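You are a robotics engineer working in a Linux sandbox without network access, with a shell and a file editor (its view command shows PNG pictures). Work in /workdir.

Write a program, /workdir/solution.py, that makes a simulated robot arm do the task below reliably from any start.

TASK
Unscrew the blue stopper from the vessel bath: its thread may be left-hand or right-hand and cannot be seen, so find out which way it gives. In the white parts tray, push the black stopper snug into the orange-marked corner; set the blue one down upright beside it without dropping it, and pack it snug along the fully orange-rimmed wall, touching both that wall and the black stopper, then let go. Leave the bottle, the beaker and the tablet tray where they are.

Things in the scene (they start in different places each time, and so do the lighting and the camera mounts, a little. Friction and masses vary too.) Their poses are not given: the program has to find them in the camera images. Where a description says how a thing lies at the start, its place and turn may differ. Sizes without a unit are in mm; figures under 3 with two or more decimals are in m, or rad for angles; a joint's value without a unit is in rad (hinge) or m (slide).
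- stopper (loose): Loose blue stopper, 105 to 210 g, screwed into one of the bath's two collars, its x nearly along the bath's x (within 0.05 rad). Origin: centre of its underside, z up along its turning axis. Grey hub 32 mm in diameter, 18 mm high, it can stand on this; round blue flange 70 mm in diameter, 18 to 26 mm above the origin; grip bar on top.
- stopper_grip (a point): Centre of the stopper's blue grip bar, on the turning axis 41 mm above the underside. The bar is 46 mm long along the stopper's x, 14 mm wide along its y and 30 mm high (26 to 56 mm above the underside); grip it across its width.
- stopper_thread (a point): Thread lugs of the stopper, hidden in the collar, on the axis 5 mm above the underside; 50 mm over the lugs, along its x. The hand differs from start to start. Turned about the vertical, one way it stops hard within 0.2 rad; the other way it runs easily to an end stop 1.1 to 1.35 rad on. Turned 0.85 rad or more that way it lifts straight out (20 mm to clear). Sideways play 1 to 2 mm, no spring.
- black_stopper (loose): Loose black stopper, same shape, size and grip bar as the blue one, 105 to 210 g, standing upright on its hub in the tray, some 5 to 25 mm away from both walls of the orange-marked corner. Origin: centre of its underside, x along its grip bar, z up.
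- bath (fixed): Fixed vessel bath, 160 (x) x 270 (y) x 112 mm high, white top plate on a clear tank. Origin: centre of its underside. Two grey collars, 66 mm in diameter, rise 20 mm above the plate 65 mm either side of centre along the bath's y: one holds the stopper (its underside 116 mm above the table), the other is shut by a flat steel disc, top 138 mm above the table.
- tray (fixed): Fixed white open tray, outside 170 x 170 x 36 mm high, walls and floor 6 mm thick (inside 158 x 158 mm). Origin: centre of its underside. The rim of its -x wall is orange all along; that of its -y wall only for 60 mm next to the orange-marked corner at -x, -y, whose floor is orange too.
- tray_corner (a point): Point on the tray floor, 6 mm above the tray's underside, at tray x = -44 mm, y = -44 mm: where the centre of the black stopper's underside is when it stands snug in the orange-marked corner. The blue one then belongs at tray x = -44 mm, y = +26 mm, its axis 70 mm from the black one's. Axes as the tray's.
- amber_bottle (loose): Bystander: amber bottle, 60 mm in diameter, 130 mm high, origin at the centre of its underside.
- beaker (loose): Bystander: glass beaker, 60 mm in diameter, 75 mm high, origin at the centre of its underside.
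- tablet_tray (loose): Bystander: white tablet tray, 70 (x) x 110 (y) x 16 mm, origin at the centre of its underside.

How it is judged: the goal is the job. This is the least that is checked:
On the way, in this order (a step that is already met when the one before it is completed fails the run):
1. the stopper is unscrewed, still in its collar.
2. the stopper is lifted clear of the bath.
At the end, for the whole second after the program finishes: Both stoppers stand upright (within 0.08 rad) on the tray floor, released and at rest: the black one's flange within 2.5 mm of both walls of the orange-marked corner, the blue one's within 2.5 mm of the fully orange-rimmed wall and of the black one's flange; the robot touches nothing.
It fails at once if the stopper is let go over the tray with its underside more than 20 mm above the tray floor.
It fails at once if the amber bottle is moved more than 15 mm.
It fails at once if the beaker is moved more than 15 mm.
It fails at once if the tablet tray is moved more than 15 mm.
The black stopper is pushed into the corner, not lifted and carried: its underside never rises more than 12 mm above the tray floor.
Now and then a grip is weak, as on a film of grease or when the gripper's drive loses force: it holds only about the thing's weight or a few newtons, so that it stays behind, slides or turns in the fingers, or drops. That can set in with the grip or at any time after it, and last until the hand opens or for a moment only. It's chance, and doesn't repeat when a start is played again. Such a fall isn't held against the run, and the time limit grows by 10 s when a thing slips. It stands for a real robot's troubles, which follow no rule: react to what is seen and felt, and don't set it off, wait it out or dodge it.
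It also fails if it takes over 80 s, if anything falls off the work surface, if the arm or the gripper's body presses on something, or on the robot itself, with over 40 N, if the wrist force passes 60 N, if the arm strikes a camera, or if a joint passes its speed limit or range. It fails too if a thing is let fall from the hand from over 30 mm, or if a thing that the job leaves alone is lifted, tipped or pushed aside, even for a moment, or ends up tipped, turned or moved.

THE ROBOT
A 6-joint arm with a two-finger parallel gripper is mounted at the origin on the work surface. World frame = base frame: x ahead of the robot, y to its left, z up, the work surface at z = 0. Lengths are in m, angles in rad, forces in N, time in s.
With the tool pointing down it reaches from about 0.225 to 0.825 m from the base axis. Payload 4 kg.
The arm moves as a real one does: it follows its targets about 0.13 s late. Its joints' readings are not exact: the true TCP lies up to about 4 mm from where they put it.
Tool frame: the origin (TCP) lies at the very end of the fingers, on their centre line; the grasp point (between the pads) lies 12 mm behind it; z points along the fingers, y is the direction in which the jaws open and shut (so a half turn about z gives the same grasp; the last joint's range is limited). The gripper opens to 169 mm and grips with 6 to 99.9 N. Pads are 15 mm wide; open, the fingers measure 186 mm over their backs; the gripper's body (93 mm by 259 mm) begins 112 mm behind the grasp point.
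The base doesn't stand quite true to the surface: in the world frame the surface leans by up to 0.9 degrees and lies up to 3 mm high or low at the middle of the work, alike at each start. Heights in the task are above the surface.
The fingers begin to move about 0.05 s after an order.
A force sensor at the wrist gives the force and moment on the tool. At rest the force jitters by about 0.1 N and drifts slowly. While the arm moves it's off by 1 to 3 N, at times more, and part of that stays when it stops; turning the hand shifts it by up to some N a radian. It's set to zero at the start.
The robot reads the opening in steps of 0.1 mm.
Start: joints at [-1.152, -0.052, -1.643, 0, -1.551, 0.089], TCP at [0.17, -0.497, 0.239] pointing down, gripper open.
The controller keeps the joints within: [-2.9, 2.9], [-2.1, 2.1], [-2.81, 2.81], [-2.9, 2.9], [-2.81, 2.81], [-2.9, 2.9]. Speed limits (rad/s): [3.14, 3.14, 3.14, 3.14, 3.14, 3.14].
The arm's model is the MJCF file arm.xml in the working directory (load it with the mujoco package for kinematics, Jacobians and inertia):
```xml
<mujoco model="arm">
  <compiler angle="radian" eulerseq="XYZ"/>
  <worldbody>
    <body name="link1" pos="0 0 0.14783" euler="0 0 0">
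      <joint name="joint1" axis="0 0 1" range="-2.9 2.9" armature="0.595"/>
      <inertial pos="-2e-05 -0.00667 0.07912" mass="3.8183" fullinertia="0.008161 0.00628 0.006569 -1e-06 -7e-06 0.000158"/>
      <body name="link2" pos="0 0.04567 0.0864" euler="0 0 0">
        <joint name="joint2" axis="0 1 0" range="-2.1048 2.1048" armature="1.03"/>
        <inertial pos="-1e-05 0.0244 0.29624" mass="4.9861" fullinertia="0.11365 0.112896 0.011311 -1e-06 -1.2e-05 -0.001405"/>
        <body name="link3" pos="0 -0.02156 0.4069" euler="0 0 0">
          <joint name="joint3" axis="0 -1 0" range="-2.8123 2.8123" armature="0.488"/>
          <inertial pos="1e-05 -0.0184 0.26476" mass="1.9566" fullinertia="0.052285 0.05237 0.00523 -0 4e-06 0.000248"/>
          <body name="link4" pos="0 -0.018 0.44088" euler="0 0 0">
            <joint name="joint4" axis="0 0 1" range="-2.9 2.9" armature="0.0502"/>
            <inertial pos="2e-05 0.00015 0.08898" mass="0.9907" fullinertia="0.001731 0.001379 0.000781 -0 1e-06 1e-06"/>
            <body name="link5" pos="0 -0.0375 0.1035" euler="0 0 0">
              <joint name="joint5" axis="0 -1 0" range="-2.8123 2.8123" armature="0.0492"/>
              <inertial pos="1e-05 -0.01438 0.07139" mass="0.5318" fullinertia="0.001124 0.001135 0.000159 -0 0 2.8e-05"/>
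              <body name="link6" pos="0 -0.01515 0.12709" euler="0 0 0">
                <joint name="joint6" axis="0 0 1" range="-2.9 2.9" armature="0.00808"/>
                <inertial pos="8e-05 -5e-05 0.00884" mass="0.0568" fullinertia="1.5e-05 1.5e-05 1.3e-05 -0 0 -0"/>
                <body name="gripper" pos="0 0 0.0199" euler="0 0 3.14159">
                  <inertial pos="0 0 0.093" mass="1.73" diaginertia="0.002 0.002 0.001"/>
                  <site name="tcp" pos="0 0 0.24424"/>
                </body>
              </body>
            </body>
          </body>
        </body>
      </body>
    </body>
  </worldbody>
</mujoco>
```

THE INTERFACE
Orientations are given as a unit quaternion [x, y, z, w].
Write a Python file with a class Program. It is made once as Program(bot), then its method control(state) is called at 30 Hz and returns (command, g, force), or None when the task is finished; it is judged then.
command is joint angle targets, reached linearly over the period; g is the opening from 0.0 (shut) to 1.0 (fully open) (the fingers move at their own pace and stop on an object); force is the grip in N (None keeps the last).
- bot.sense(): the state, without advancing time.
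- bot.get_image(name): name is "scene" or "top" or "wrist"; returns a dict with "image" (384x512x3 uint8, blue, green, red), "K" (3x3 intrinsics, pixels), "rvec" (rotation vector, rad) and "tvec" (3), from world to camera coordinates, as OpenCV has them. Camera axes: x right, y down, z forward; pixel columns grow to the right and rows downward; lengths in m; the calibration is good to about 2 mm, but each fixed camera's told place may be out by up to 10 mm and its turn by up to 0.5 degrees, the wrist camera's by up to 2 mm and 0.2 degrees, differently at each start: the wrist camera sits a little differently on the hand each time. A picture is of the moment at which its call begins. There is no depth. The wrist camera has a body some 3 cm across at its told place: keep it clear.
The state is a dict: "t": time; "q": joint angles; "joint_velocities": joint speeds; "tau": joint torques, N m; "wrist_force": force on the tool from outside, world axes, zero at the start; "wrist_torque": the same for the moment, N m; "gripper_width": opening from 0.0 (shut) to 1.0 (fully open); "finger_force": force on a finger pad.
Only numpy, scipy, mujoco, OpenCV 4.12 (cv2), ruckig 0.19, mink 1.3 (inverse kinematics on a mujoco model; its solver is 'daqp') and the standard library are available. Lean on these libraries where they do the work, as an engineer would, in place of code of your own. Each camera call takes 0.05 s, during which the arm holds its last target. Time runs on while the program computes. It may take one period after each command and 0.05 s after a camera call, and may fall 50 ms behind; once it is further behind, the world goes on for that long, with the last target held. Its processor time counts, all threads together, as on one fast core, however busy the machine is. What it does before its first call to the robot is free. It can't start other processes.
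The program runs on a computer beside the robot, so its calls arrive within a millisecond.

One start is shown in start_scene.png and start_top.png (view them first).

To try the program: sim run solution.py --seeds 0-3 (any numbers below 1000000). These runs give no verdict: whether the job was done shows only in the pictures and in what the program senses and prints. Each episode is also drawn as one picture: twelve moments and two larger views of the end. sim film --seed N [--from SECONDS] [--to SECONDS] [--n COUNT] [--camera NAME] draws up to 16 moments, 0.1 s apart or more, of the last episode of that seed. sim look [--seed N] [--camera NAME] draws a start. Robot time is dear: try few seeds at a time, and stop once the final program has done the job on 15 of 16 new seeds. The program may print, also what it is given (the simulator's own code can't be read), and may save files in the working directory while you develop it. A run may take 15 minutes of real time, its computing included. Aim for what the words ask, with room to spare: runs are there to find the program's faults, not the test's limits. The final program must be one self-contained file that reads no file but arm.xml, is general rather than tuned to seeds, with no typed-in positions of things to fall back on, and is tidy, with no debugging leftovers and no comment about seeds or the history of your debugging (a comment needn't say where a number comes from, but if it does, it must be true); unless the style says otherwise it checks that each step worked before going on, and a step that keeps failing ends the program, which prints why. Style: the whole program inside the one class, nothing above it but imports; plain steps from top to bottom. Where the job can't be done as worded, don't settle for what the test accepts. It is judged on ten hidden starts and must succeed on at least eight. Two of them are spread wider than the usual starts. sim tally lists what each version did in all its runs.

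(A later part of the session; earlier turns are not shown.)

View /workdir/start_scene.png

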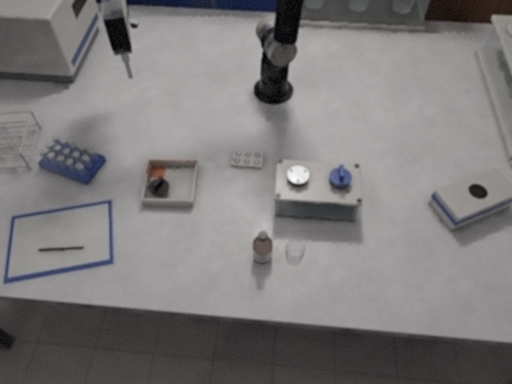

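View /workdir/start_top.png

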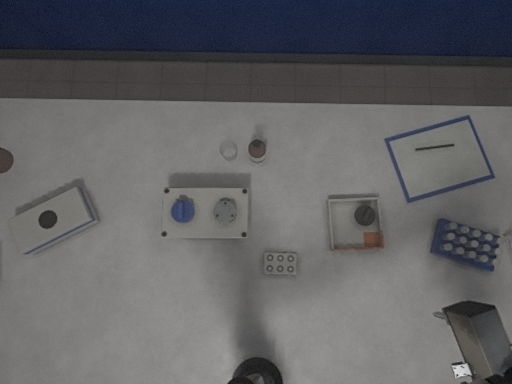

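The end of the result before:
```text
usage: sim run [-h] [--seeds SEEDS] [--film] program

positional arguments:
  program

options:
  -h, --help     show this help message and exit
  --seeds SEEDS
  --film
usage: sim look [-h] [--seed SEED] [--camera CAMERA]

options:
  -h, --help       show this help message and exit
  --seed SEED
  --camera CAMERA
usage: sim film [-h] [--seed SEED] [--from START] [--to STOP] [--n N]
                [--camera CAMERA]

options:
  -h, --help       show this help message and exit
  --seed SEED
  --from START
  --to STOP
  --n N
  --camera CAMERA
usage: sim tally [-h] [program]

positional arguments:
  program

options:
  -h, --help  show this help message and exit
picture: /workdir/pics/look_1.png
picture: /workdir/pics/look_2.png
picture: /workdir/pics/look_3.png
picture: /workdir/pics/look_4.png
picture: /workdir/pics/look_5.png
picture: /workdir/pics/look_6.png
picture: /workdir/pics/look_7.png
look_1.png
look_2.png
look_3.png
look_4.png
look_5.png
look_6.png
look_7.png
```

```bash
cd /workdir; python -c "
import cv2,numpy as np
I=[cv2.imread(f'pics/look_{i}.png') for i in range(1,8)]
print([i.shape for i in I])
cv2.imwrite('m.png',np.vstack([np.hstack(I[0:3]),np.hstack(I[3:6])]))"
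```

View /workdir/m.png

View /workdir/pics/look_7.png

```text
[(384, 512, 3), (384, 512, 3), (384, 512, 3), (384, 512, 3), (384, 512, 3), (384, 512, 3), (384, 512, 3)]
```

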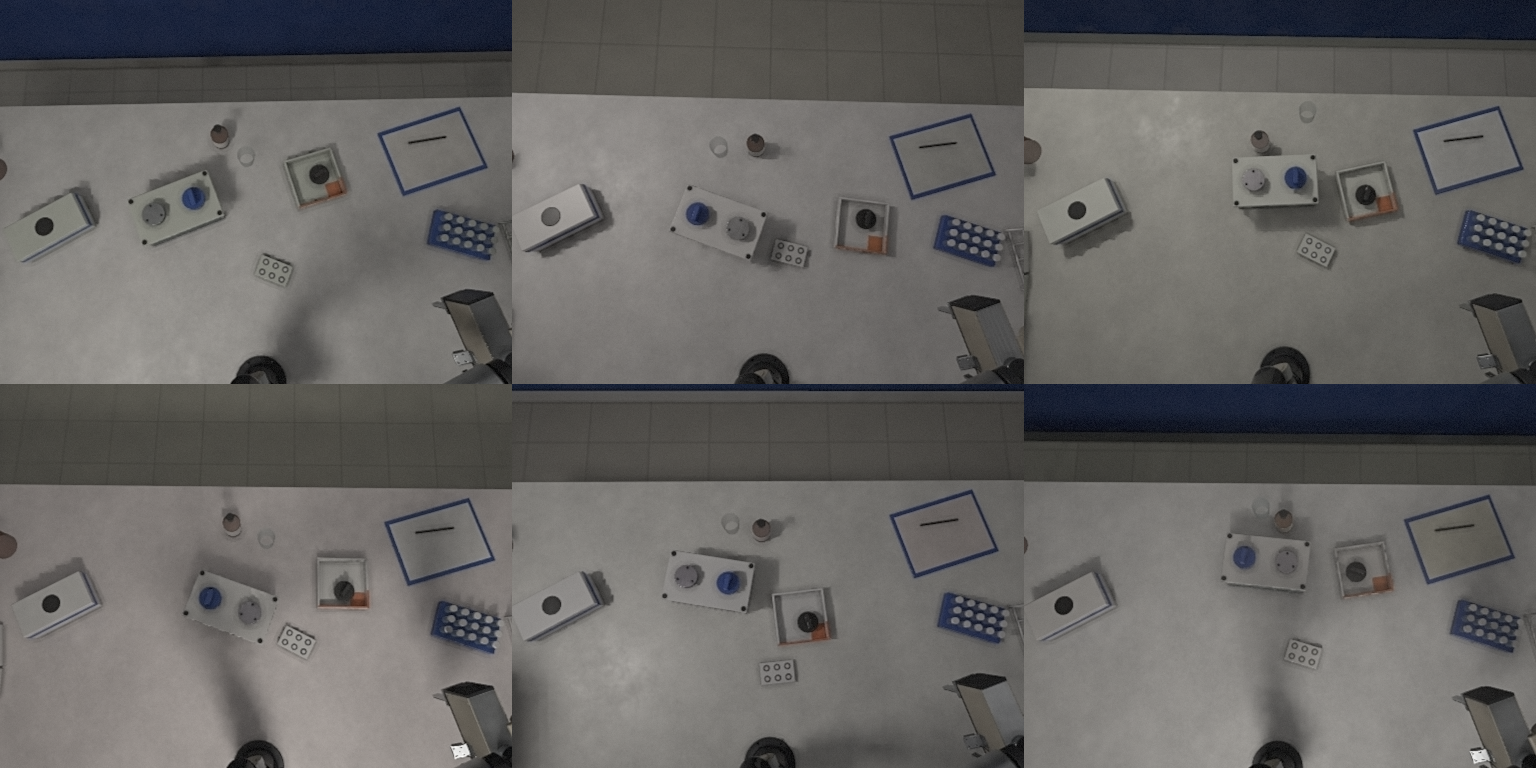

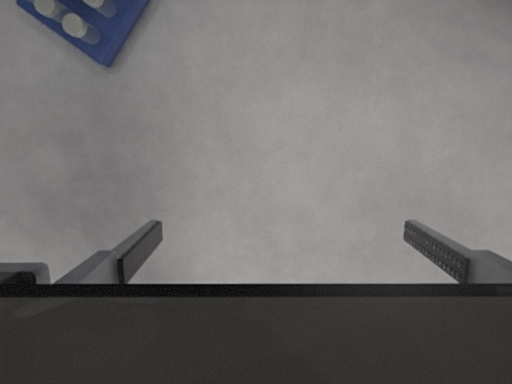

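```bash
cd /workdir; mkdir -p d; cat > probe0.py <<'E'
import numpy as np, mujoco, cv2, pickle, time
from scipy.spatial.transform import Rotation as Rot
class Program:
    def __init__(s,bot):
        s.bot=bot; s.m=mujoco.MjModel.from_xml_path('arm.xml'); s.d=mujoco.MjData(s.m)
    def control(s,st):
        np.set_printoptions(precision=4,suppress=True)
        print(st)
        s.d.qpos[:]=st['q']; mujoco.mj_kinematics(s.m,s.d)
        p=s.d.site_xpos[0]; R=s.d.site_xmat[0].reshape(3,3); print(p,R)
        out={}
        for n in ['top','scene','wrist']:
            im=s.bot.get_image(n); out[n]=im
            Rc=cv2.Rodrigues(np.array(im['rvec'],float))[0]; c=-Rc.T@np.ravel(im['tvec'])
            print(n,im['K'],c,Rc)
        print(R.T@(c-p), R.T@Rc.T)
        pickle.dump(out,open('d/start_%d.pk'%(time.time_ns()//1000%10**10),'wb'))
        return None
E
sim run probe0.py --seeds 0; ls d pics
```

```text
seed 0: ran (1.45 s)
  peaks (forces smoothed over 0.04 s; joint_speed as a share of its limit): {'wrist_N': 0.02, 'joint_speed': 0.0}
  printed:
    {'t': 0.0, 'q': array([-1.1507, -0.05  , -1.6433,  0.0035, -1.5526,  0.0884]), 'joint_velocities': array([ 0.0004, -0.0005, -0.0006, -0.0002, -0.0013, -0.0003]), 'tau': array([ -0.0041, -20.315 ,  26.7341,  -1.3541,   0.0263,   0.0118]), 'wrist_force': array([0., 0., 0.]), 'wrist_torque': array([-0.0001, -0.0012,  0.0007]), 'finger_force': 0.0, 'gripper_width': 0.9998817127986751}
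    [ 0.1717 -0.4953  0.237 ] [[ 0.3255 -0.9455  0.0014]
     [-0.9455 -0.3255  0.0053]
     [-0.0045 -0.0031 -1.    ]]
    top [[370.6236   0.     262.8831]
     [  0.     370.6236 191.7622]
     [  0.       0.       1.    ]] [ 0.3889 -0.0337  1.2399] [[-0.0101 -0.9999 -0.0077]
     [-0.9841  0.0113 -0.1775]
     [ 0.1775  0.0058 -0.9841]]
    scene [[443.6886   0.     252.3092]
     [  0.     443.6886 193.1174]
     [  0.       0.       1.    ]] [1.3853 0.0417 1.2305] [[-0.0849  0.9962  0.0176]
     [ 0.8043  0.079  -0.5889]
     [-0.5881 -0.0359 -0.808 ]]
    wrist [[331.6564   0.     255.9666]
     [  0.     331.6564 196.0935]
     [  0.       0.       1.    ]] [ 0.2133 -0.5566  0.462 ] [[-0.9457 -0.3251 -0.0034]
     [-0.3184  0.9238  0.2128]
     [-0.066   0.2024 -0.9771]]
    [ 0.0705 -0.02   -0.2253] [[-0.0004 -0.978  -0.2084]
     [ 1.     -0.0003 -0.0004]
     [ 0.0004 -0.2084  0.978 ]]
1 run
d:
start_3871643868.pk

pics:
look_1.png
look_2.png
look_3.png
look_4.png
look_5.png
look_6.png
look_7.png
```

```bash
cd /workdir; cat > probe1.py <<'E'
import numpy as np, mujoco, cv2, pickle, time, mink, ruckig
from scipy.spatial.transform import Rotation as Rot
class Program:
    def __init__(s,bot):
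        s.bot=bot; s.m=mujoco.MjModel.from_xml_path('arm.xml'); s.cfg=mink.Configuration(s.m)
        s.task=mink.FrameTask('tcp','site',1.,1.); s.g=1.; s.gen=s.run(); s.log=[]; s.ims=[]
    def fk(s,q):
        s.cfg.update(q); T=s.cfg.get_transform_frame_to_world('tcp','site').as_matrix(); return T
    def ik(s,p):
        c,n=np.cos(p[3]),np.sin(p[3]); T=np.eye(4); T[:3,:3]=[[c,n,0],[n,-c,0],[0,0,-1]]; T[:3,3]=p[:3]
        s.task.set_target(mink.SE3.from_matrix(T)); s.cfg.update(s.q)
        for i in range(3): s.cfg.integrate_inplace(mink.solve_ik(s.cfg,[s.task],1.,'daqp',1e-8),1.)
        return s.cfg.q.copy()
    def control(s,st):
        s.st=st
        try: next(s.gen)
        except StopIteration:
            pickle.dump((s.log,s.ims),open('d/p1_%d.pk'%(time.time_ns()//1000%10**10),'wb')); return None
        s.q=s.ik(s.p); s.log.append((st,s.p.copy(),s.q))
        return s.q,s.g,30
    def move(s,t):
        i=ruckig.InputParameter(4); i.current_position=list(s.p); i.target_position=list(t)
        i.max_velocity=[.45,.45,.3,1.5]; i.max_acceleration=[1.2,1.2,1,4]; i.max_jerk=[8,8,8,30]; i.synchronization=ruckig.Synchronization.Phase
        tr=ruckig.Trajectory(4); ruckig.Ruckig(4).calculate(i,tr)
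        for t in np.arange(1/30,tr.duration+1/30,1/30):
            s.p=np.array(tr.at_time(min(t,tr.duration))[0]); yield
        for k in range(14): yield
    def snap(s,n):
        im=s.bot.get_image(n); im['name']=n; im['T']=s.fk(s.st['q']); im['p']=s.p.copy(); s.ims.append(im); return im
    def back(s,im,uv,z):
        R=cv2.Rodrigues(np.array(im['rvec'],float))[0]; c=-R.T@np.ravel(im['tvec']); d=R.T@np.linalg.solve(im['K'],[*uv,1]); return c+d*(z-c[2])/d[2]
    def run(s):
        s.q=np.array(s.st['q']); T=s.fk(s.q); s.p=np.r_[T[:3,3],np.arctan2(T[1,0],T[0,0])]
        im=s.snap('top'); s.snap('scene'); s.snap('wrist')
        b,g,r=cv2.split(cv2.GaussianBlur(im['image'],(3,3),0).astype(float))
        def blob(m,z,ok):
            n,l,st,c=cv2.connectedComponentsWithStats(m.astype(np.uint8))
            k=max([k for k in range(1,n) if ok(st[k])],key=lambda k:st[k,4]); return s.back(im,c[k],z)
        B=blob((b>1.5*r)&(b>40),.15,lambda x:x[2]<32 and x[3]<32 and 100<x[0]<370 and x[1]>100)
        O=blob((r>1.6*b)&(r>1.35*g)&(r>70),.01,lambda x:x[0]>200)
        print(B,O)
        C=O+[.055,.055,0]
        yield from s.move([C[0]-.03,C[1],.24,0]); s.snap('wrist')
        yield from s.move([C[0]-.04,C[1],.12,0]); s.snap('wrist')
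        s.g=.25
        yield from s.move([C[0]-.04,C[1]-.02,.09,0]); s.snap('wrist')
        yield from s.move([C[0]-.03,C[1],.24,0])
        yield from s.move([B[0]-.06,B[1],.22,0]); s.snap('wrist')
        yield from s.move([B[0],B[1],.20,0]); s.snap('wrist')
        yield from s.move([B[0],B[1],.20,1.2]); s.snap('wrist'); s.snap('top')
E
sim run probe1.py --seeds 3-6; ls d pics
```

```text
seed 3: ran (11.83 s)
  peaks (forces smoothed over 0.04 s; joint_speed as a share of its limit): {'wrist_N': 3.18, 'joint_speed': 0.48}
  printed:
    [ 0.61012639 -0.02829746  0.15      ] [ 0.55077554 -0.33555758  0.01      ]
seed 4: ran (12.2 s)
  peaks (forces smoothed over 0.04 s; joint_speed as a share of its limit): {'wrist_N': 3.31, 'joint_speed': 0.48}
  printed:
    [0.51325472 0.15539086 0.15      ] [ 0.52635437 -0.3242403   0.01      ]
seed 5: ran (11.77 s)
  peaks (forces smoothed over 0.04 s; joint_speed as a share of its limit): {'wrist_N': 2.53, 'joint_speed': 0.48}
  printed:
    [0.55491501 0.11841664 0.15      ] [ 0.40080067 -0.16743052  0.01      ]
seed 6: ran (12.2 s)
  peaks (forces smoothed over 0.04 s; joint_speed as a share of its limit): {'wrist_N': 3.06, 'joint_speed': 0.48}
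  printed:
    [0.64287407 0.10289398 0.15      ] [ 0.58478229 -0.34521372  0.01      ]
seed 3 drawn, picture: /workdir/pics/film_5_3.png
seed 4 drawn, picture: /workdir/pics/film_5_4.png
seed 5 drawn, picture: /workdir/pics/film_5_5.png
seed 6 drawn, picture: /workdir/pics/film_5_6.png
4 run
d:
p1_3927987420.pk
p1_3928066483.pk
p1_3928354133.pk
p1_3928570325.pk
start_3871643868.pk

pics:
film_5_3.png
film_5_4.png
film_5_5.png
film_5_6.png
look_1.png
look_2.png
look_3.png
look_4.png
look_5.png
look_6.png
look_7.png
```

```bash
cd /workdir; cat > v.py <<'E'
import pickle,glob,cv2,numpy as np
np.set_printoptions(precision=4,suppress=True,linewidth=150)
rows=[];rows2=[]
for f in sorted(glob.glob('d/p1_*')):
    log,ims=pickle.load(open(f,'rb'))
    W=[i for i in ims if i['name']=='wrist']
    for im in W:
        R=cv2.Rodrigues(np.array(im['rvec'],float))[0]; c=-R.T@np.ravel(im['tvec']); T=im['T']
        print(T[:3,:3].T@(c-T[:3,3]), (T[:3,:3].T@R.T)[:,2], T[:3,3]-im['p'][:3], im['K'][[0,0,1],[0,2,2]])
    rows.append(np.hstack([w['image'] for w in W[1:4]]));rows2.append(np.hstack([w['image'] for w in W[4:7]]))
cv2.imwrite('m.png',np.vstack(rows));cv2.imwrite('m2.png',np.vstack(rows2))
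for s,p,q in log[::6]: print(round(s['t'],2),p,s['wrist_force'],s['wrist_torque'],round(s['gripper_width'],3),(s['q']-q)*1000)
E
python v.py
```

View /workdir/m.png

View /workdir/m2.png

View /workdir/pics/film_5_6.png

```text
[ 0.0705 -0.02   -0.2253] [-0.2084 -0.0004  0.978 ] [0. 0. 0.] [331.6564 255.9666 196.0935]
[ 0.0705 -0.02   -0.2253] [-0.2084 -0.0004  0.978 ] [-0.0008  0.001   0.0001] [331.6564 255.9666 196.0935]
[ 0.0705 -0.02   -0.2253] [-0.2084 -0.0004  0.978 ] [ 0.0002 -0.0001  0.0005] [331.6564 255.9666 196.0935]
[ 0.0705 -0.02   -0.2253] [-0.2084 -0.0004  0.978 ] [-0.0001  0.0003 -0.0002] [331.6564 255.9666 196.0935]
[ 0.0705 -0.02   -0.2253] [-0.2084 -0.0004  0.978 ] [-0.      0.0004  0.0002] [331.6564 255.9666 196.0935]
[ 0.0705 -0.02   -0.2253] [-0.2084 -0.0004  0.978 ] [0.0002 0.0001 0.0002] [331.6564 255.9666 196.0935]
[ 0.0705 -0.02   -0.2253] [-0.2084 -0.0004  0.978 ] [-0.0002  0.     -0.    ] [331.6564 255.9666 196.0935]
[ 0.0705 -0.02   -0.2253] [-0.2084 -0.0004  0.978 ] [0. 0. 0.] [331.6564 255.9666 196.0935]
[ 0.0705 -0.02   -0.2253] [-0.2084 -0.0004  0.978 ] [-0.0007  0.0011  0.0001] [331.6564 255.9666 196.0935]
[ 0.0705 -0.02   -0.2253] [-0.2084 -0.0004  0.978 ] [ 0.0002 -0.0001  0.0005] [331.6564 255.9666 196.0935]
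[ 0.0705 -0.02   -0.2253] [-0.2084 -0.0004  0.978 ] [-0.0001  0.0003 -0.0002] [331.6564 255.9666 196.0935]
[ 0.0705 -0.02   -0.2253] [-0.2084 -0.0004  0.978 ] [-0.0006  0.0003 -0.0005] [331.6564 255.9666 196.0935]
[ 0.0705 -0.02   -0.2253] [-0.2084 -0.0004  0.978 ] [0.0003 0.0002 0.0003] [331.6564 255.9666 196.0935]
[ 0.0705 -0.02   -0.2253] [-0.2084 -0.0004  0.978 ] [-0.0001  0.0001  0.    ] [331.6564 255.9666 196.0935]
[ 0.0705 -0.02   -0.2253] [-0.2084 -0.0004  0.978 ] [0. 0. 0.] [331.6564 255.9666 196.0935]
[ 0.0705 -0.02   -0.2253] [-0.2084 -0.0004  0.978 ] [-0.0003  0.0005 -0.0001] [331.6564 255.9666 196.0935]
[ 0.0705 -0.02   -0.2253] [-0.2084 -0.0004  0.978 ] [ 0.0002 -0.0001  0.0003] [331.6564 255.9666 196.0935]
[ 0.0705 -0.02   -0.2253] [-0.2084 -0.0004  0.978 ] [0.0002 0.0002 0.0001] [331.6564 255.9666 196.0935]
[ 0.0705 -0.02   -0.2253] [-0.2084 -0.0004  0.978 ] [-0.0001  0.0003  0.0001] [331.6564 255.9666 196.0935]
[ 0.0705 -0.02   -0.2253] [-0.2084 -0.0004  0.978 ] [0.0001 0.0003 0.0003] [331.6564 255.9666 196.0935]
[ 0.0705 -0.02   -0.2253] [-0.2084 -0.0004  0.978 ] [0.0001 0.     0.    ] [331.6564 255.9666 196.0935]
[ 0.0705 -0.02   -0.2253] [-0.2084 -0.0004  0.978 ] [0. 0. 0.] [331.6564 255.9666 196.0935]
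[ 0.0705 -0.02   -0.2253] [-0.2084 -0.0004  0.978 ] [-0.0009  0.0008  0.0001] [331.6564 255.9666 196.0935]
[ 0.0705 -0.02   -0.2253] [-0.2084 -0.0004  0.978 ] [ 0.0002 -0.0001  0.0004] [331.6564 255.9666 196.0935]
[ 0.0705 -0.02   -0.2253] [-0.2084 -0.0004  0.978 ] [-0.      0.0003 -0.0001] [331.6564 255.9666 196.0935]
[ 0.0705 -0.02   -0.2253] [-0.2084 -0.0004  0.978 ] [-0.      0.0003  0.0002] [331.6564 255.9666 196.0935]
[ 0.0705 -0.02   -0.2253] [-0.2084 -0.0004  0.978 ] [-0.      0.0002  0.0002] [331.6564 255.9666 196.0935]
[ 0.0705 -0.02   -0.2253] [-0.2084 -0.0004  0.978 ] [0.0001 0.     0.    ] [331.6564 255.9666 196.0935]
0.0 [ 0.1718 -0.4952  0.237  -1.2391] [0. 0. 0.] [ 0.002  -0.0037  0.0174] 1.0 [-2.7102  4.43    4.5812  3.471  -4.4121 -2.6125]
0.35 [ 0.1879 -0.4856  0.2371 -1.1865] [-2.0906 -1.0236  0.1799] [-0.1032  0.2131  0.0048] 1.0 [-35.0709  10.8372  11.2694   1.8253  -1.7024  16.1671]
0.55 [ 0.2496 -0.4489  0.2376 -0.9849] [-2.9501 -1.0411 -1.1019] [-0.1123  0.1831 -0.0321] 1.0 [-111.5698   14.0588   13.1689    0.493     0.7422   50.2212]
0.75 [ 0.3386 -0.3959  0.2383 -0.6945] [-1.318   0.1998 -0.1834] [-0.0579  0.0334 -0.0126] 1.0 [-150.8612  -15.0185  -14.3483    0.533     1.7008   71.5616]
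0.95 [ 0.4286 -0.3423  0.239  -0.4007] [ 0.9428 -0.4108 -1.735 ] [-0.0195 -0.0013 -0.0039] 1.0 [-139.4799  -54.9756  -55.4409    0.5606    0.7994   85.879 ]
1.15 [ 0.5096 -0.2941  0.2397 -0.1364] [1.1995 0.717  1.2034] [ 0.0149 -0.0755  0.0143] 1.0 [-104.6748  -75.7791  -80.196     0.6108    6.0121   86.5461]
1.35 [ 0.5481 -0.2712  0.24   -0.0108] [ 3.3233  1.1941 -0.354 ] [ 0.1353 -0.204   0.0246] 1.0 [-41.2567 -43.0935 -48.3809   0.6779  10.2655  43.5492]
1.55 [ 0.5514 -0.2692  0.24   -0.    ] [ 1.6647  0.6105 -0.3242] [ 0.0825 -0.1219 -0.003 ] 1.0 [-2.0361 -6.1729 -7.6557  0.6379  4.0774  3.8734]
1.75 [ 0.5514 -0.2692  0.24   -0.    ] [ 1.1665 -0.5795 -0.2593] [-0.0067 -0.034   0.0056] 1.0 [ 0.2749 -1.18   -1.1121  0.5833  0.7883 -0.58  ]
1.95 [ 0.5514 -0.2692  0.24   -0.    ] [0.8439 0.0443 0.2777] [-0.003  -0.0256 -0.013 ] 1.0 [ 0.2777 -0.4956 -0.3356  0.5853 -2.6814 -0.592 ]
2.2 [ 0.5508 -0.2692  0.2339 -0.    ] [0.4529 0.4327 0.0624] [ 0.0148  0.019  -0.0008] 1.0 [  0.5782   0.805   12.0881   0.3097 -13.2032  -0.2817]
2.4 [ 0.5475 -0.2692  0.1937 -0.    ] [ 1.5173 -0.2178  0.9294] [ 0.0107 -0.0586  0.0164] 1.0 [  1.9545   2.5555  62.9931  -0.1411 -56.9689   1.7526]
2.6 [ 0.5431 -0.2692  0.1406 -0.    ] [ 0.3362 -0.2902  0.2679] [-0.0074 -0.033   0.0014] 1.0 [  2.2283  -6.0808  66.3561  -0.1269 -70.7712   2.5403]
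2.8 [ 0.5414 -0.2692  0.1203 -0.    ] [ 0.3456 -0.2008 -1.3865] [ 0.0073 -0.0139 -0.0038] 1.0 [  0.8914  -4.1646  22.7004  -0.105  -27.8132   1.2951]
3.0 [ 0.5414 -0.2692  0.12   -0.    ] [ 0.8403 -0.0541 -0.5593] [ 0.0159 -0.0358  0.0357] 1.0 [ 0.1235 -0.3701  2.3282 -0.1213 -2.4802  0.2909]
3.2 [ 0.5414 -0.2692  0.12   -0.    ] [ 0.7699 -0.1758  0.0929] [-0.0013 -0.0153  0.0026] 1.0 [ 0.0566 -0.3895  0.8412 -0.1284 -0.2158  0.1034]
3.45 [ 0.5414 -0.2695  0.1196 -0.    ] [ 1.5548 -0.2794  0.4033] [-0.0113 -0.0273  0.0118] 1.0 [ 0.4197 -0.7788  0.4066 -0.1245 -0.7335  0.44  ]
3.65 [ 0.5414 -0.2809  0.1026 -0.    ] [0.9157 1.3686 0.3842] [ 0.0979 -0.0335 -0.0103] 0.789 [ 14.3493 -18.8088   5.663   -0.1097 -23.2931  13.8191]
3.85 [ 0.5414 -0.2892  0.09   -0.    ] [ 0.9248 -0.1377 -0.7487] [-0.0074 -0.0414  0.0007] 0.492 [  7.5201 -10.4403   1.8643  -0.1264 -12.9131   7.8689]
4.05 [ 0.5414 -0.2892  0.09   -0.    ] [ 1.0906 -0.1705 -0.2917] [ 0.008  -0.0327  0.0013] 0.261 [-2.2004  0.0021 -0.242  -0.4965 -0.4816  1.8486]
4.25 [ 0.5414 -0.2892  0.09   -0.    ] [1.4505 0.0493 0.0952] [ 0.028  -0.0554  0.023 ] 0.25 [ 0.651   0.0692 -0.2351 -0.4898 -0.277   0.457 ]
4.5 [ 0.5414 -0.2891  0.0913 -0.    ] [ 1.3962  0.4734 -0.2526] [ 0.0488 -0.0585 -0.0007] 0.25 [ 0.3932  0.9811 -1.7131 -0.4673  2.2813 -0.1735]
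4.7 [ 0.5433 -0.2854  0.1189 -0.    ] [ 0.9137 -0.3672 -2.1421] [-0.0138 -0.0216  0.0022] 0.25 [ -5.4191  16.7944 -30.4119  -0.4678  42.9531  -6.0687]
4.9 [ 0.5471 -0.2777  0.1762 -0.    ] [ 1.6938 -0.0134 -1.2627] [-0.0129 -0.0262  0.0137] 0.25 [-12.74    20.6076 -62.2115  -0.4864  78.0205 -10.779 ]
5.1 [ 0.5504 -0.2711  0.2261 -0.    ] [ 1.2498  0.6795 -0.1038] [-0.0057 -0.0149  0.0034] 0.25 [-10.4786   8.2624 -60.4241  -0.5025  66.7863  -8.9321]
5.3 [ 0.5514 -0.2692  0.24   -0.    ] [1.0638 0.6882 1.5561] [ 0.0466 -0.0405  0.0032] 0.25 [ -2.0507   1.0197 -17.4644  -0.0906  18.9681  -2.7031]
5.5 [ 0.5514 -0.2692  0.24   -0.    ] [ 1.1104 -0.0302  0.2795] [ 0.0138 -0.0215  0.0086] 0.25 [-0.0698  0.4859 -1.9031 -0.0805  1.3777 -0.2632]
5.7 [ 0.5514 -0.2692  0.24   -0.    ] [ 1.0194  0.0075 -0.059 ] [ 0.0074 -0.0107 -0.0031] 0.25 [-0.0648  0.4921 -0.7689 -0.0797  0.1192 -0.0461]
5.9 [ 0.551  -0.2679  0.2399 -0.    ] [ 0.9272 -0.0089 -0.0393] [ 0.0119 -0.006   0.0018] 0.25 [-1.9074  2.6015  2.226  -0.0803 -0.3481 -1.8431]
6.1 [ 0.5441 -0.2377  0.2385 -0.    ] [ 0.5846 -1.3002  0.1702] [-0.1328 -0.0074  0.0125] 0.25 [-39.424   38.9866  48.3142  -0.3519  -4.0832 -34.4299]
6.3 [ 0.5267 -0.1623  0.235  -0.    ] [ 0.4136 -2.4674  0.2798] [-0.2126 -0.0425 -0.001 ] 0.25 [-95.1837  80.0701  90.5258  -0.3639  -7.9561 -89.7769]
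6.5 [ 0.5059 -0.0724  0.2307 -0.    ] [ 0.6924  0.3379 -0.3371] [-0.04   -0.0304  0.0033] 0.25 [-125.8595   72.865    79.6122   -0.291    -3.8049 -119.9173]
6.7 [ 0.4851  0.0176  0.2265 -0.    ] [ 1.25    0.9088 -0.5592] [ 0.1554 -0.0243  0.011 ] 0.25 [-137.6018   45.9429   51.5561    0.2322   -3.0589 -136.2018]
6.9 [ 0.4655  0.1025  0.2225 -0.    ] [1.3663 1.022  0.3146] [0.0223 0.0291 0.0076] 0.25 [-134.2433   13.6697   21.4926    0.2529   -7.3482 -134.4237]
7.1 [ 0.4547  0.149   0.2203 -0.    ] [-0.0941  1.6598 -0.4699] [0.1694 0.0535 0.0025] 0.25 [-69.6425  -4.9503   2.4798   1.0054  -6.4257 -69.5636]
7.3 [ 0.4533  0.1554  0.22   -0.    ] [1.294  1.2923 0.3175] [0.1306 0.0195 0.0278] 0.25 [-7.8259 -4.9621  0.8558  1.1191 -0.6313 -8.6434]
7.5 [ 0.4533  0.1554  0.22   -0.    ] [ 0.6118 -0.131  -0.2594] [-0.0271 -0.023  -0.01  ] 0.25 [ 0.187  -1.9804  0.851   1.036  -0.1445  0.7074]
7.7 [ 0.4533  0.1554  0.22   -0.    ] [ 0.8797  0.0226 -0.4431] [ 0.0111 -0.0325  0.0072] 0.25 [ 0.1962 -0.4885  0.4639  1.0386 -0.0615  0.8075]
7.95 [ 0.4564  0.1554  0.2189 -0.    ] [ 1.1581  0.6025 -0.2537] [-0.003  -0.0311  0.0071] 0.25 [ 2.9282 -7.5218 -4.6469  0.2741 -2.9286  3.3379]
8.15 [ 0.4876  0.1554  0.2086 -0.    ] [-0.6543 -0.7375  0.872 ] [0.0112 0.1108 0.0099] 0.25 [ 20.1584 -58.9039 -42.1134   0.2411 -22.4169  19.2027]
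8.35 [ 0.5123  0.1554  0.2003 -0.    ] [ 0.8608  0.5527 -0.2878] [-0.0086 -0.0331  0.0113] 0.25 [ 12.5191 -40.3375 -31.9127   0.0464 -10.7918  11.8748]
8.55 [ 0.5133  0.1554  0.2    -0.    ] [ 1.4475 -0.2365 -0.5612] [-0.0185 -0.0731  0.012 ] 0.25 [-1.4384 -2.4519 -4.6052 -0.8387  0.1737  1.4532]
8.75 [ 0.5133  0.1554  0.2    -0.    ] [ 0.8076 -0.2548 -0.3209] [-0.0307 -0.0154  0.0032] 0.25 [-0.4267 -0.4052 -0.6757 -0.8335  0.2629  0.1689]
8.95 [0.5133 0.1554 0.2    0.0002] [ 0.8243 -0.5605  0.3795] [-0.0397 -0.0245  0.0173] 0.25 [ 0.9563 -0.4054 -0.1924 -0.7697  0.2588  0.1006]
9.2 [0.5133 0.1554 0.2    0.0585] [0.5161 0.3432 0.5368] [ 0.0168  0.0062 -0.0068] 0.25 [ 1.4576 -0.1571 -0.0492 -0.5993  0.2507 50.7384]
9.4 [0.5133 0.1554 0.2    0.2709] [0.5461 0.3931 0.0604] [ 0.0193 -0.0079 -0.0028] 0.25 [  1.0978  -0.0445  -0.0237  -0.5988   0.251  164.042 ]
9.6 [0.5133 0.1554 0.2    0.5687] [1.0452 0.1561 0.2305] [ 0.0035 -0.0339  0.0034] 0.25 [  1.0306  -0.0312  -0.0235  -0.6003   0.2519 222.9141]
9.8 [0.5133 0.1554 0.2    0.8686] [ 1.6107 -0.9196  0.7749] [-0.0051 -0.0416  0.022 ] 0.25 [  1.0214  -0.0316  -0.0232  -0.6006   0.2506 227.9888]
10.0 [0.5133 0.1554 0.2    1.1102] [ 0.5169 -0.3222  0.2571] [ 0.0071 -0.0157  0.0034] 0.25 [  1.022   -0.0299  -0.0263  -0.599    0.252  172.1293]
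10.2 [0.5133 0.1554 0.2    1.1979] [1.4532 1.3449 0.2832] [ 0.0323 -0.0453  0.0238] 0.25 [ 1.0222 -0.0295 -0.0235 -0.5975  0.2511 58.5802]
10.4 [0.5133 0.1554 0.2    1.2   ] [0.9278 0.6058 0.1132] [ 0.0082 -0.0148  0.0066] 0.25 [ 0.9129 -0.0274 -0.0257 -0.3689  0.2527  1.4907]
10.6 [0.5133 0.1554 0.2    1.2   ] [1.095  0.2361 0.1786] [ 0.0011 -0.0142  0.0239] 0.25 [ 0.3662 -0.0309 -0.0212 -0.1394  0.2517 -1.5449]
```

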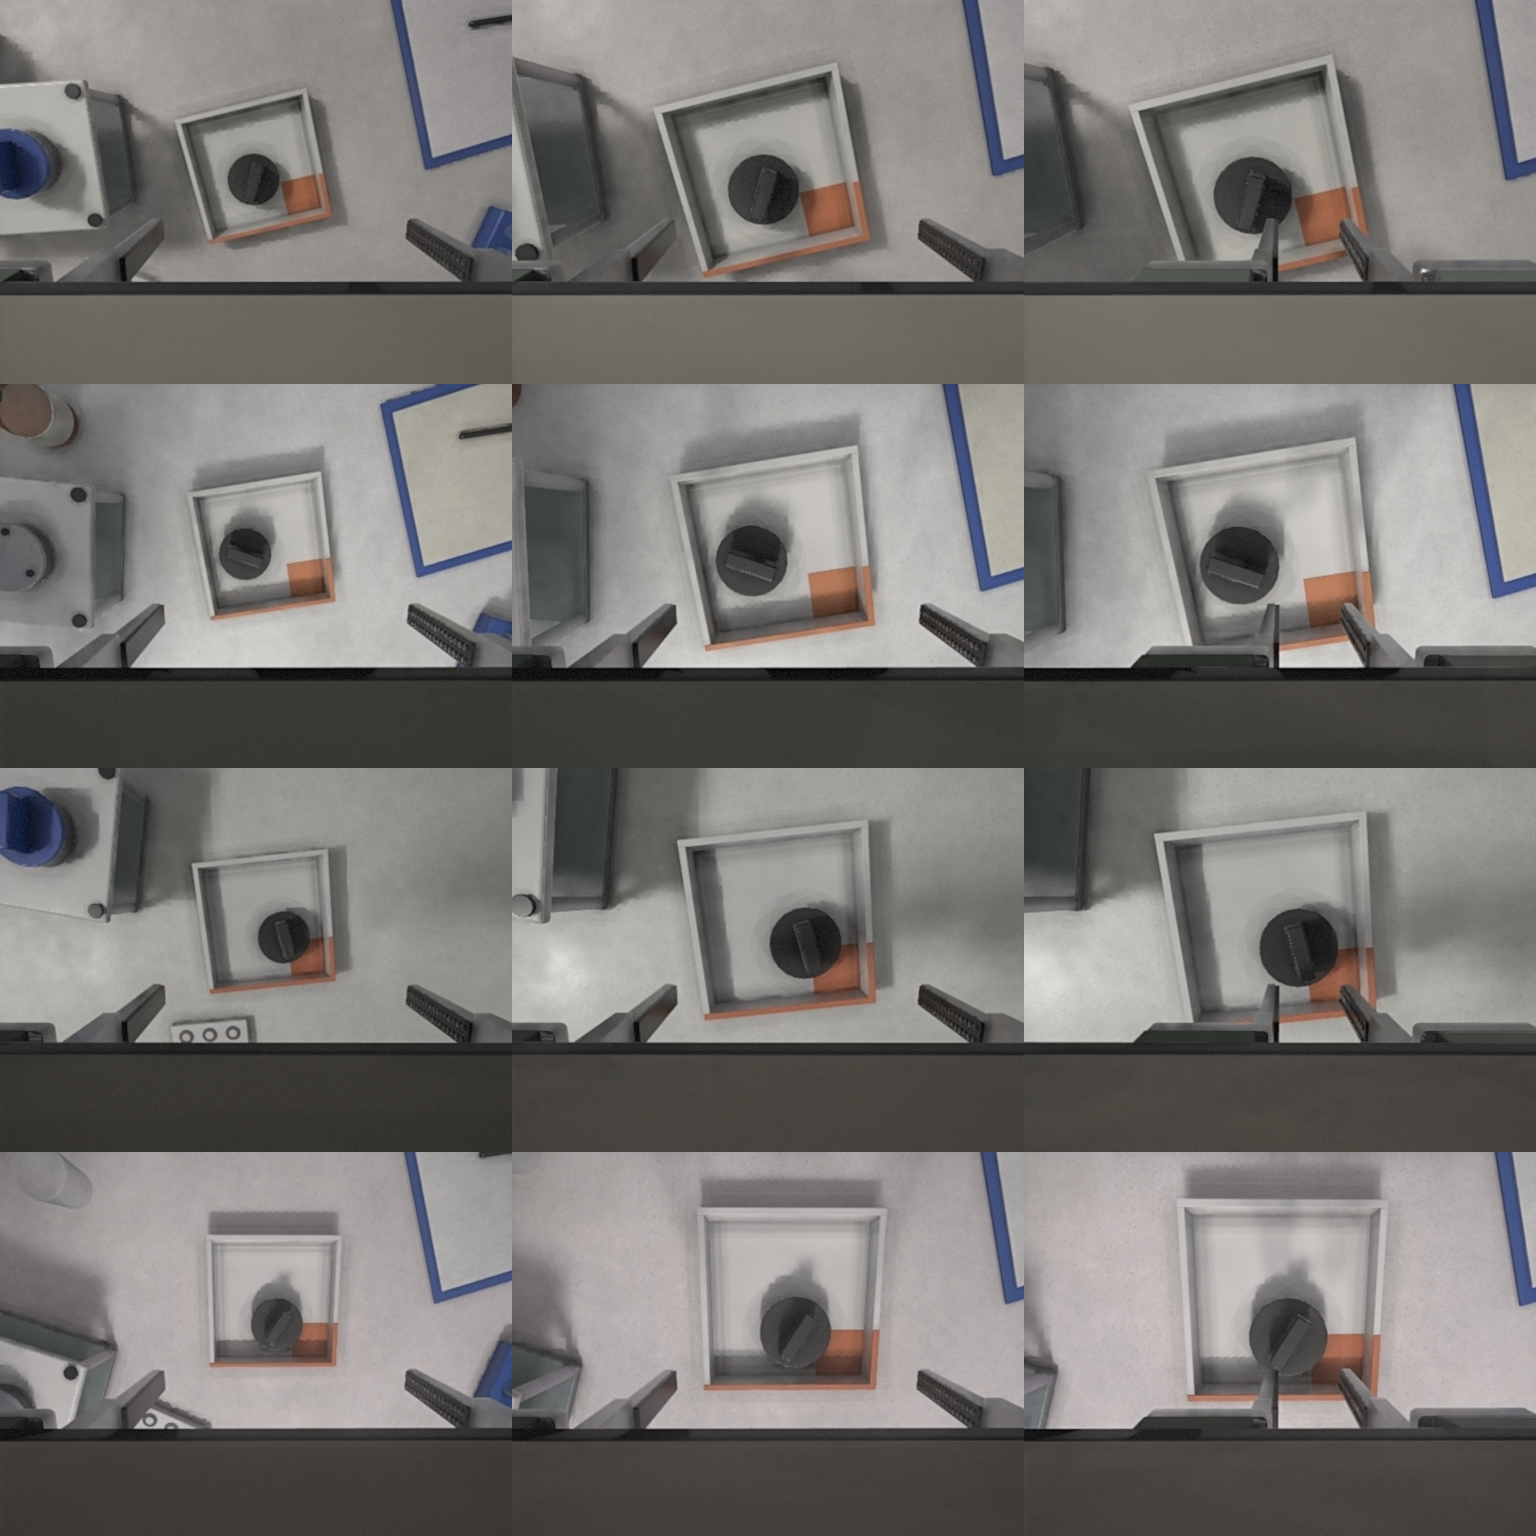

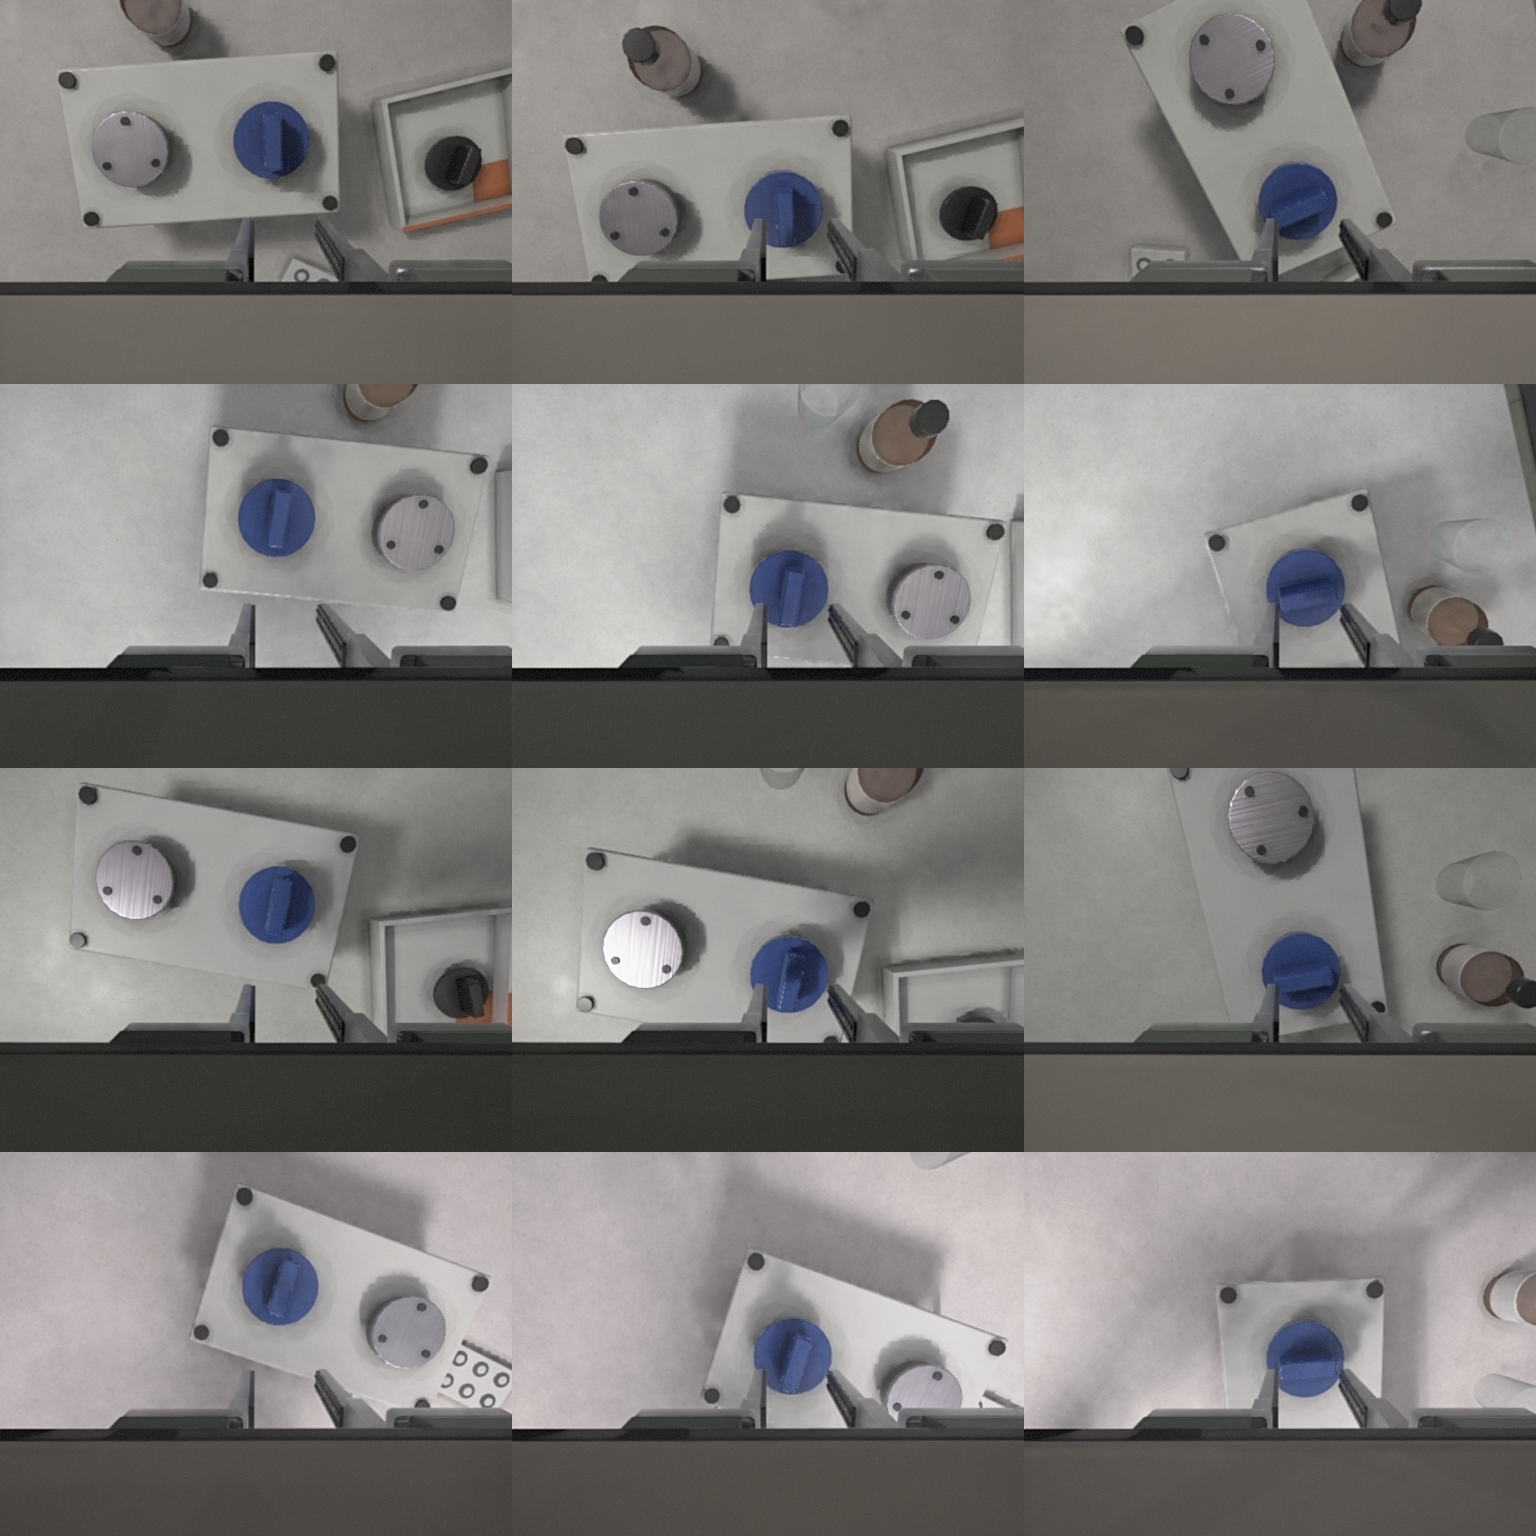

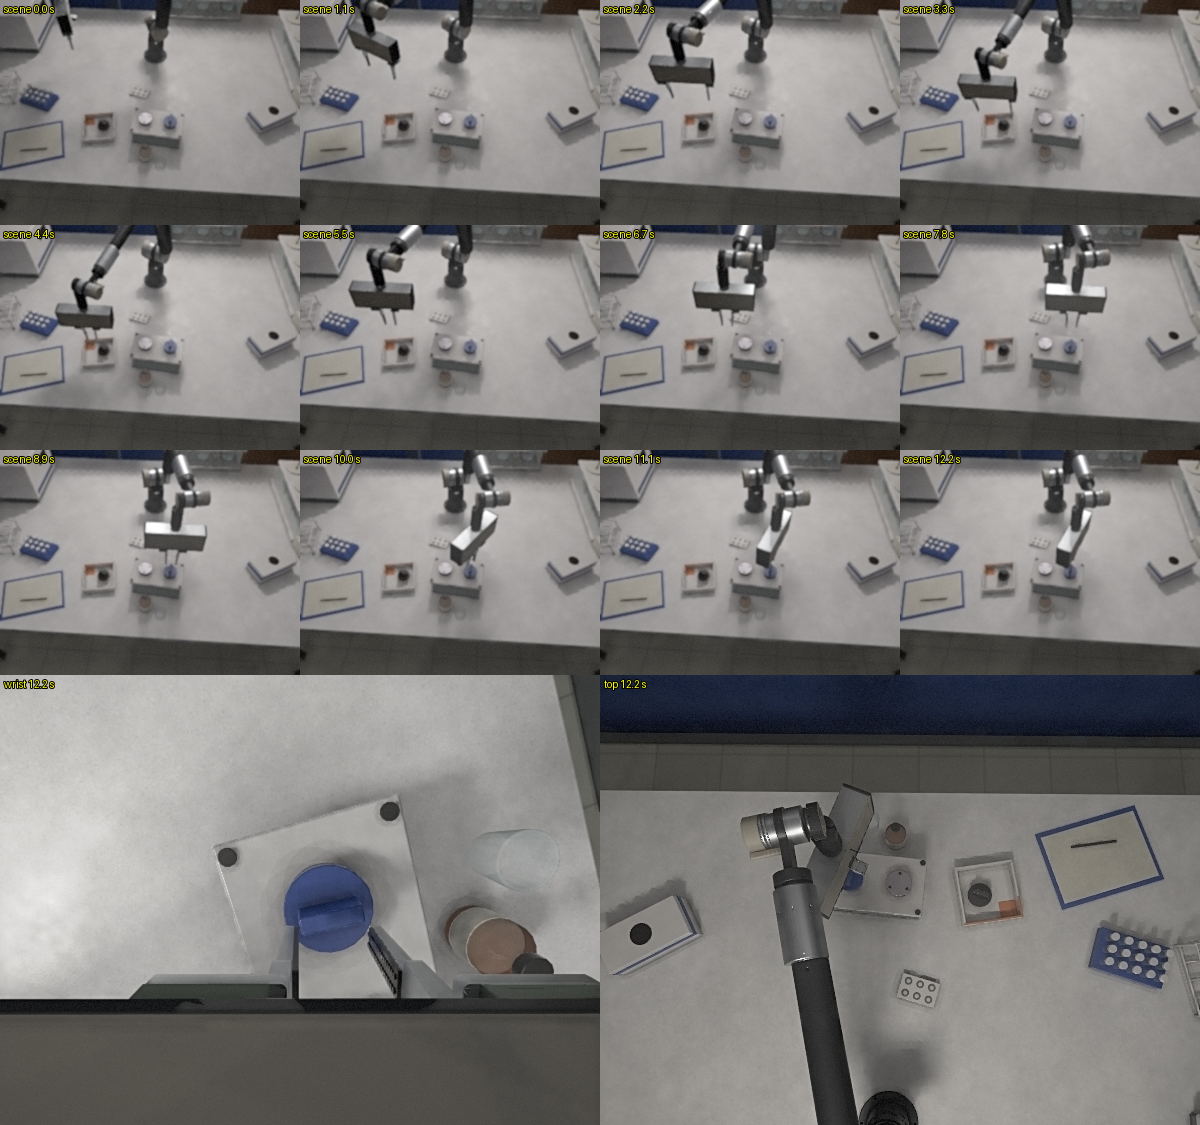

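```bash
cd /workdir; cat > v.py <<'E'
import pickle,glob,cv2,numpy as np
rows=[]
for f in sorted(glob.glob('d/p1_*')):
    log,ims=pickle.load(open(f,'rb'))
    W=[i for i in ims if i['name']=='wrist']
    up=lambda a:cv2.resize(a,(384,384),interpolation=cv2.INTER_CUBIC)
    a=W[2]['image']; 
    def orange(a):
        b,g,r=cv2.split(a.astype(np.float32)); return (r-b)/(r+g+b+30)
    o=orange(a); t=orange(ims[0]['image'])
    g=lambda o:cv2.cvtColor(np.clip(o*600+60,0,255).astype(np.uint8),8)
    rows.append(np.hstack([up(np.clip(a[120:290,200:370]*2.,0,255).astype(np.uint8)),up(g(o)[120:290,200:370]),up(g(t)[90:300,180:390]),up(W[4]['image'][80:190,220:330])]))
    print(o.max(),o.min(),t.max(),t.min())
cv2.imwrite('m.png',np.vstack(rows))
E
python v.py
```

View /workdir/m.png

```text
0.2564935 -0.23015873 0.23904383 -0.31578946
0.22968198 -0.23794213 0.17557251 -0.3043478
0.2415459 -0.023121387 0.25714287 -0.31858408
0.22459893 -0.21404682 0.29787233 -0.2638889
```

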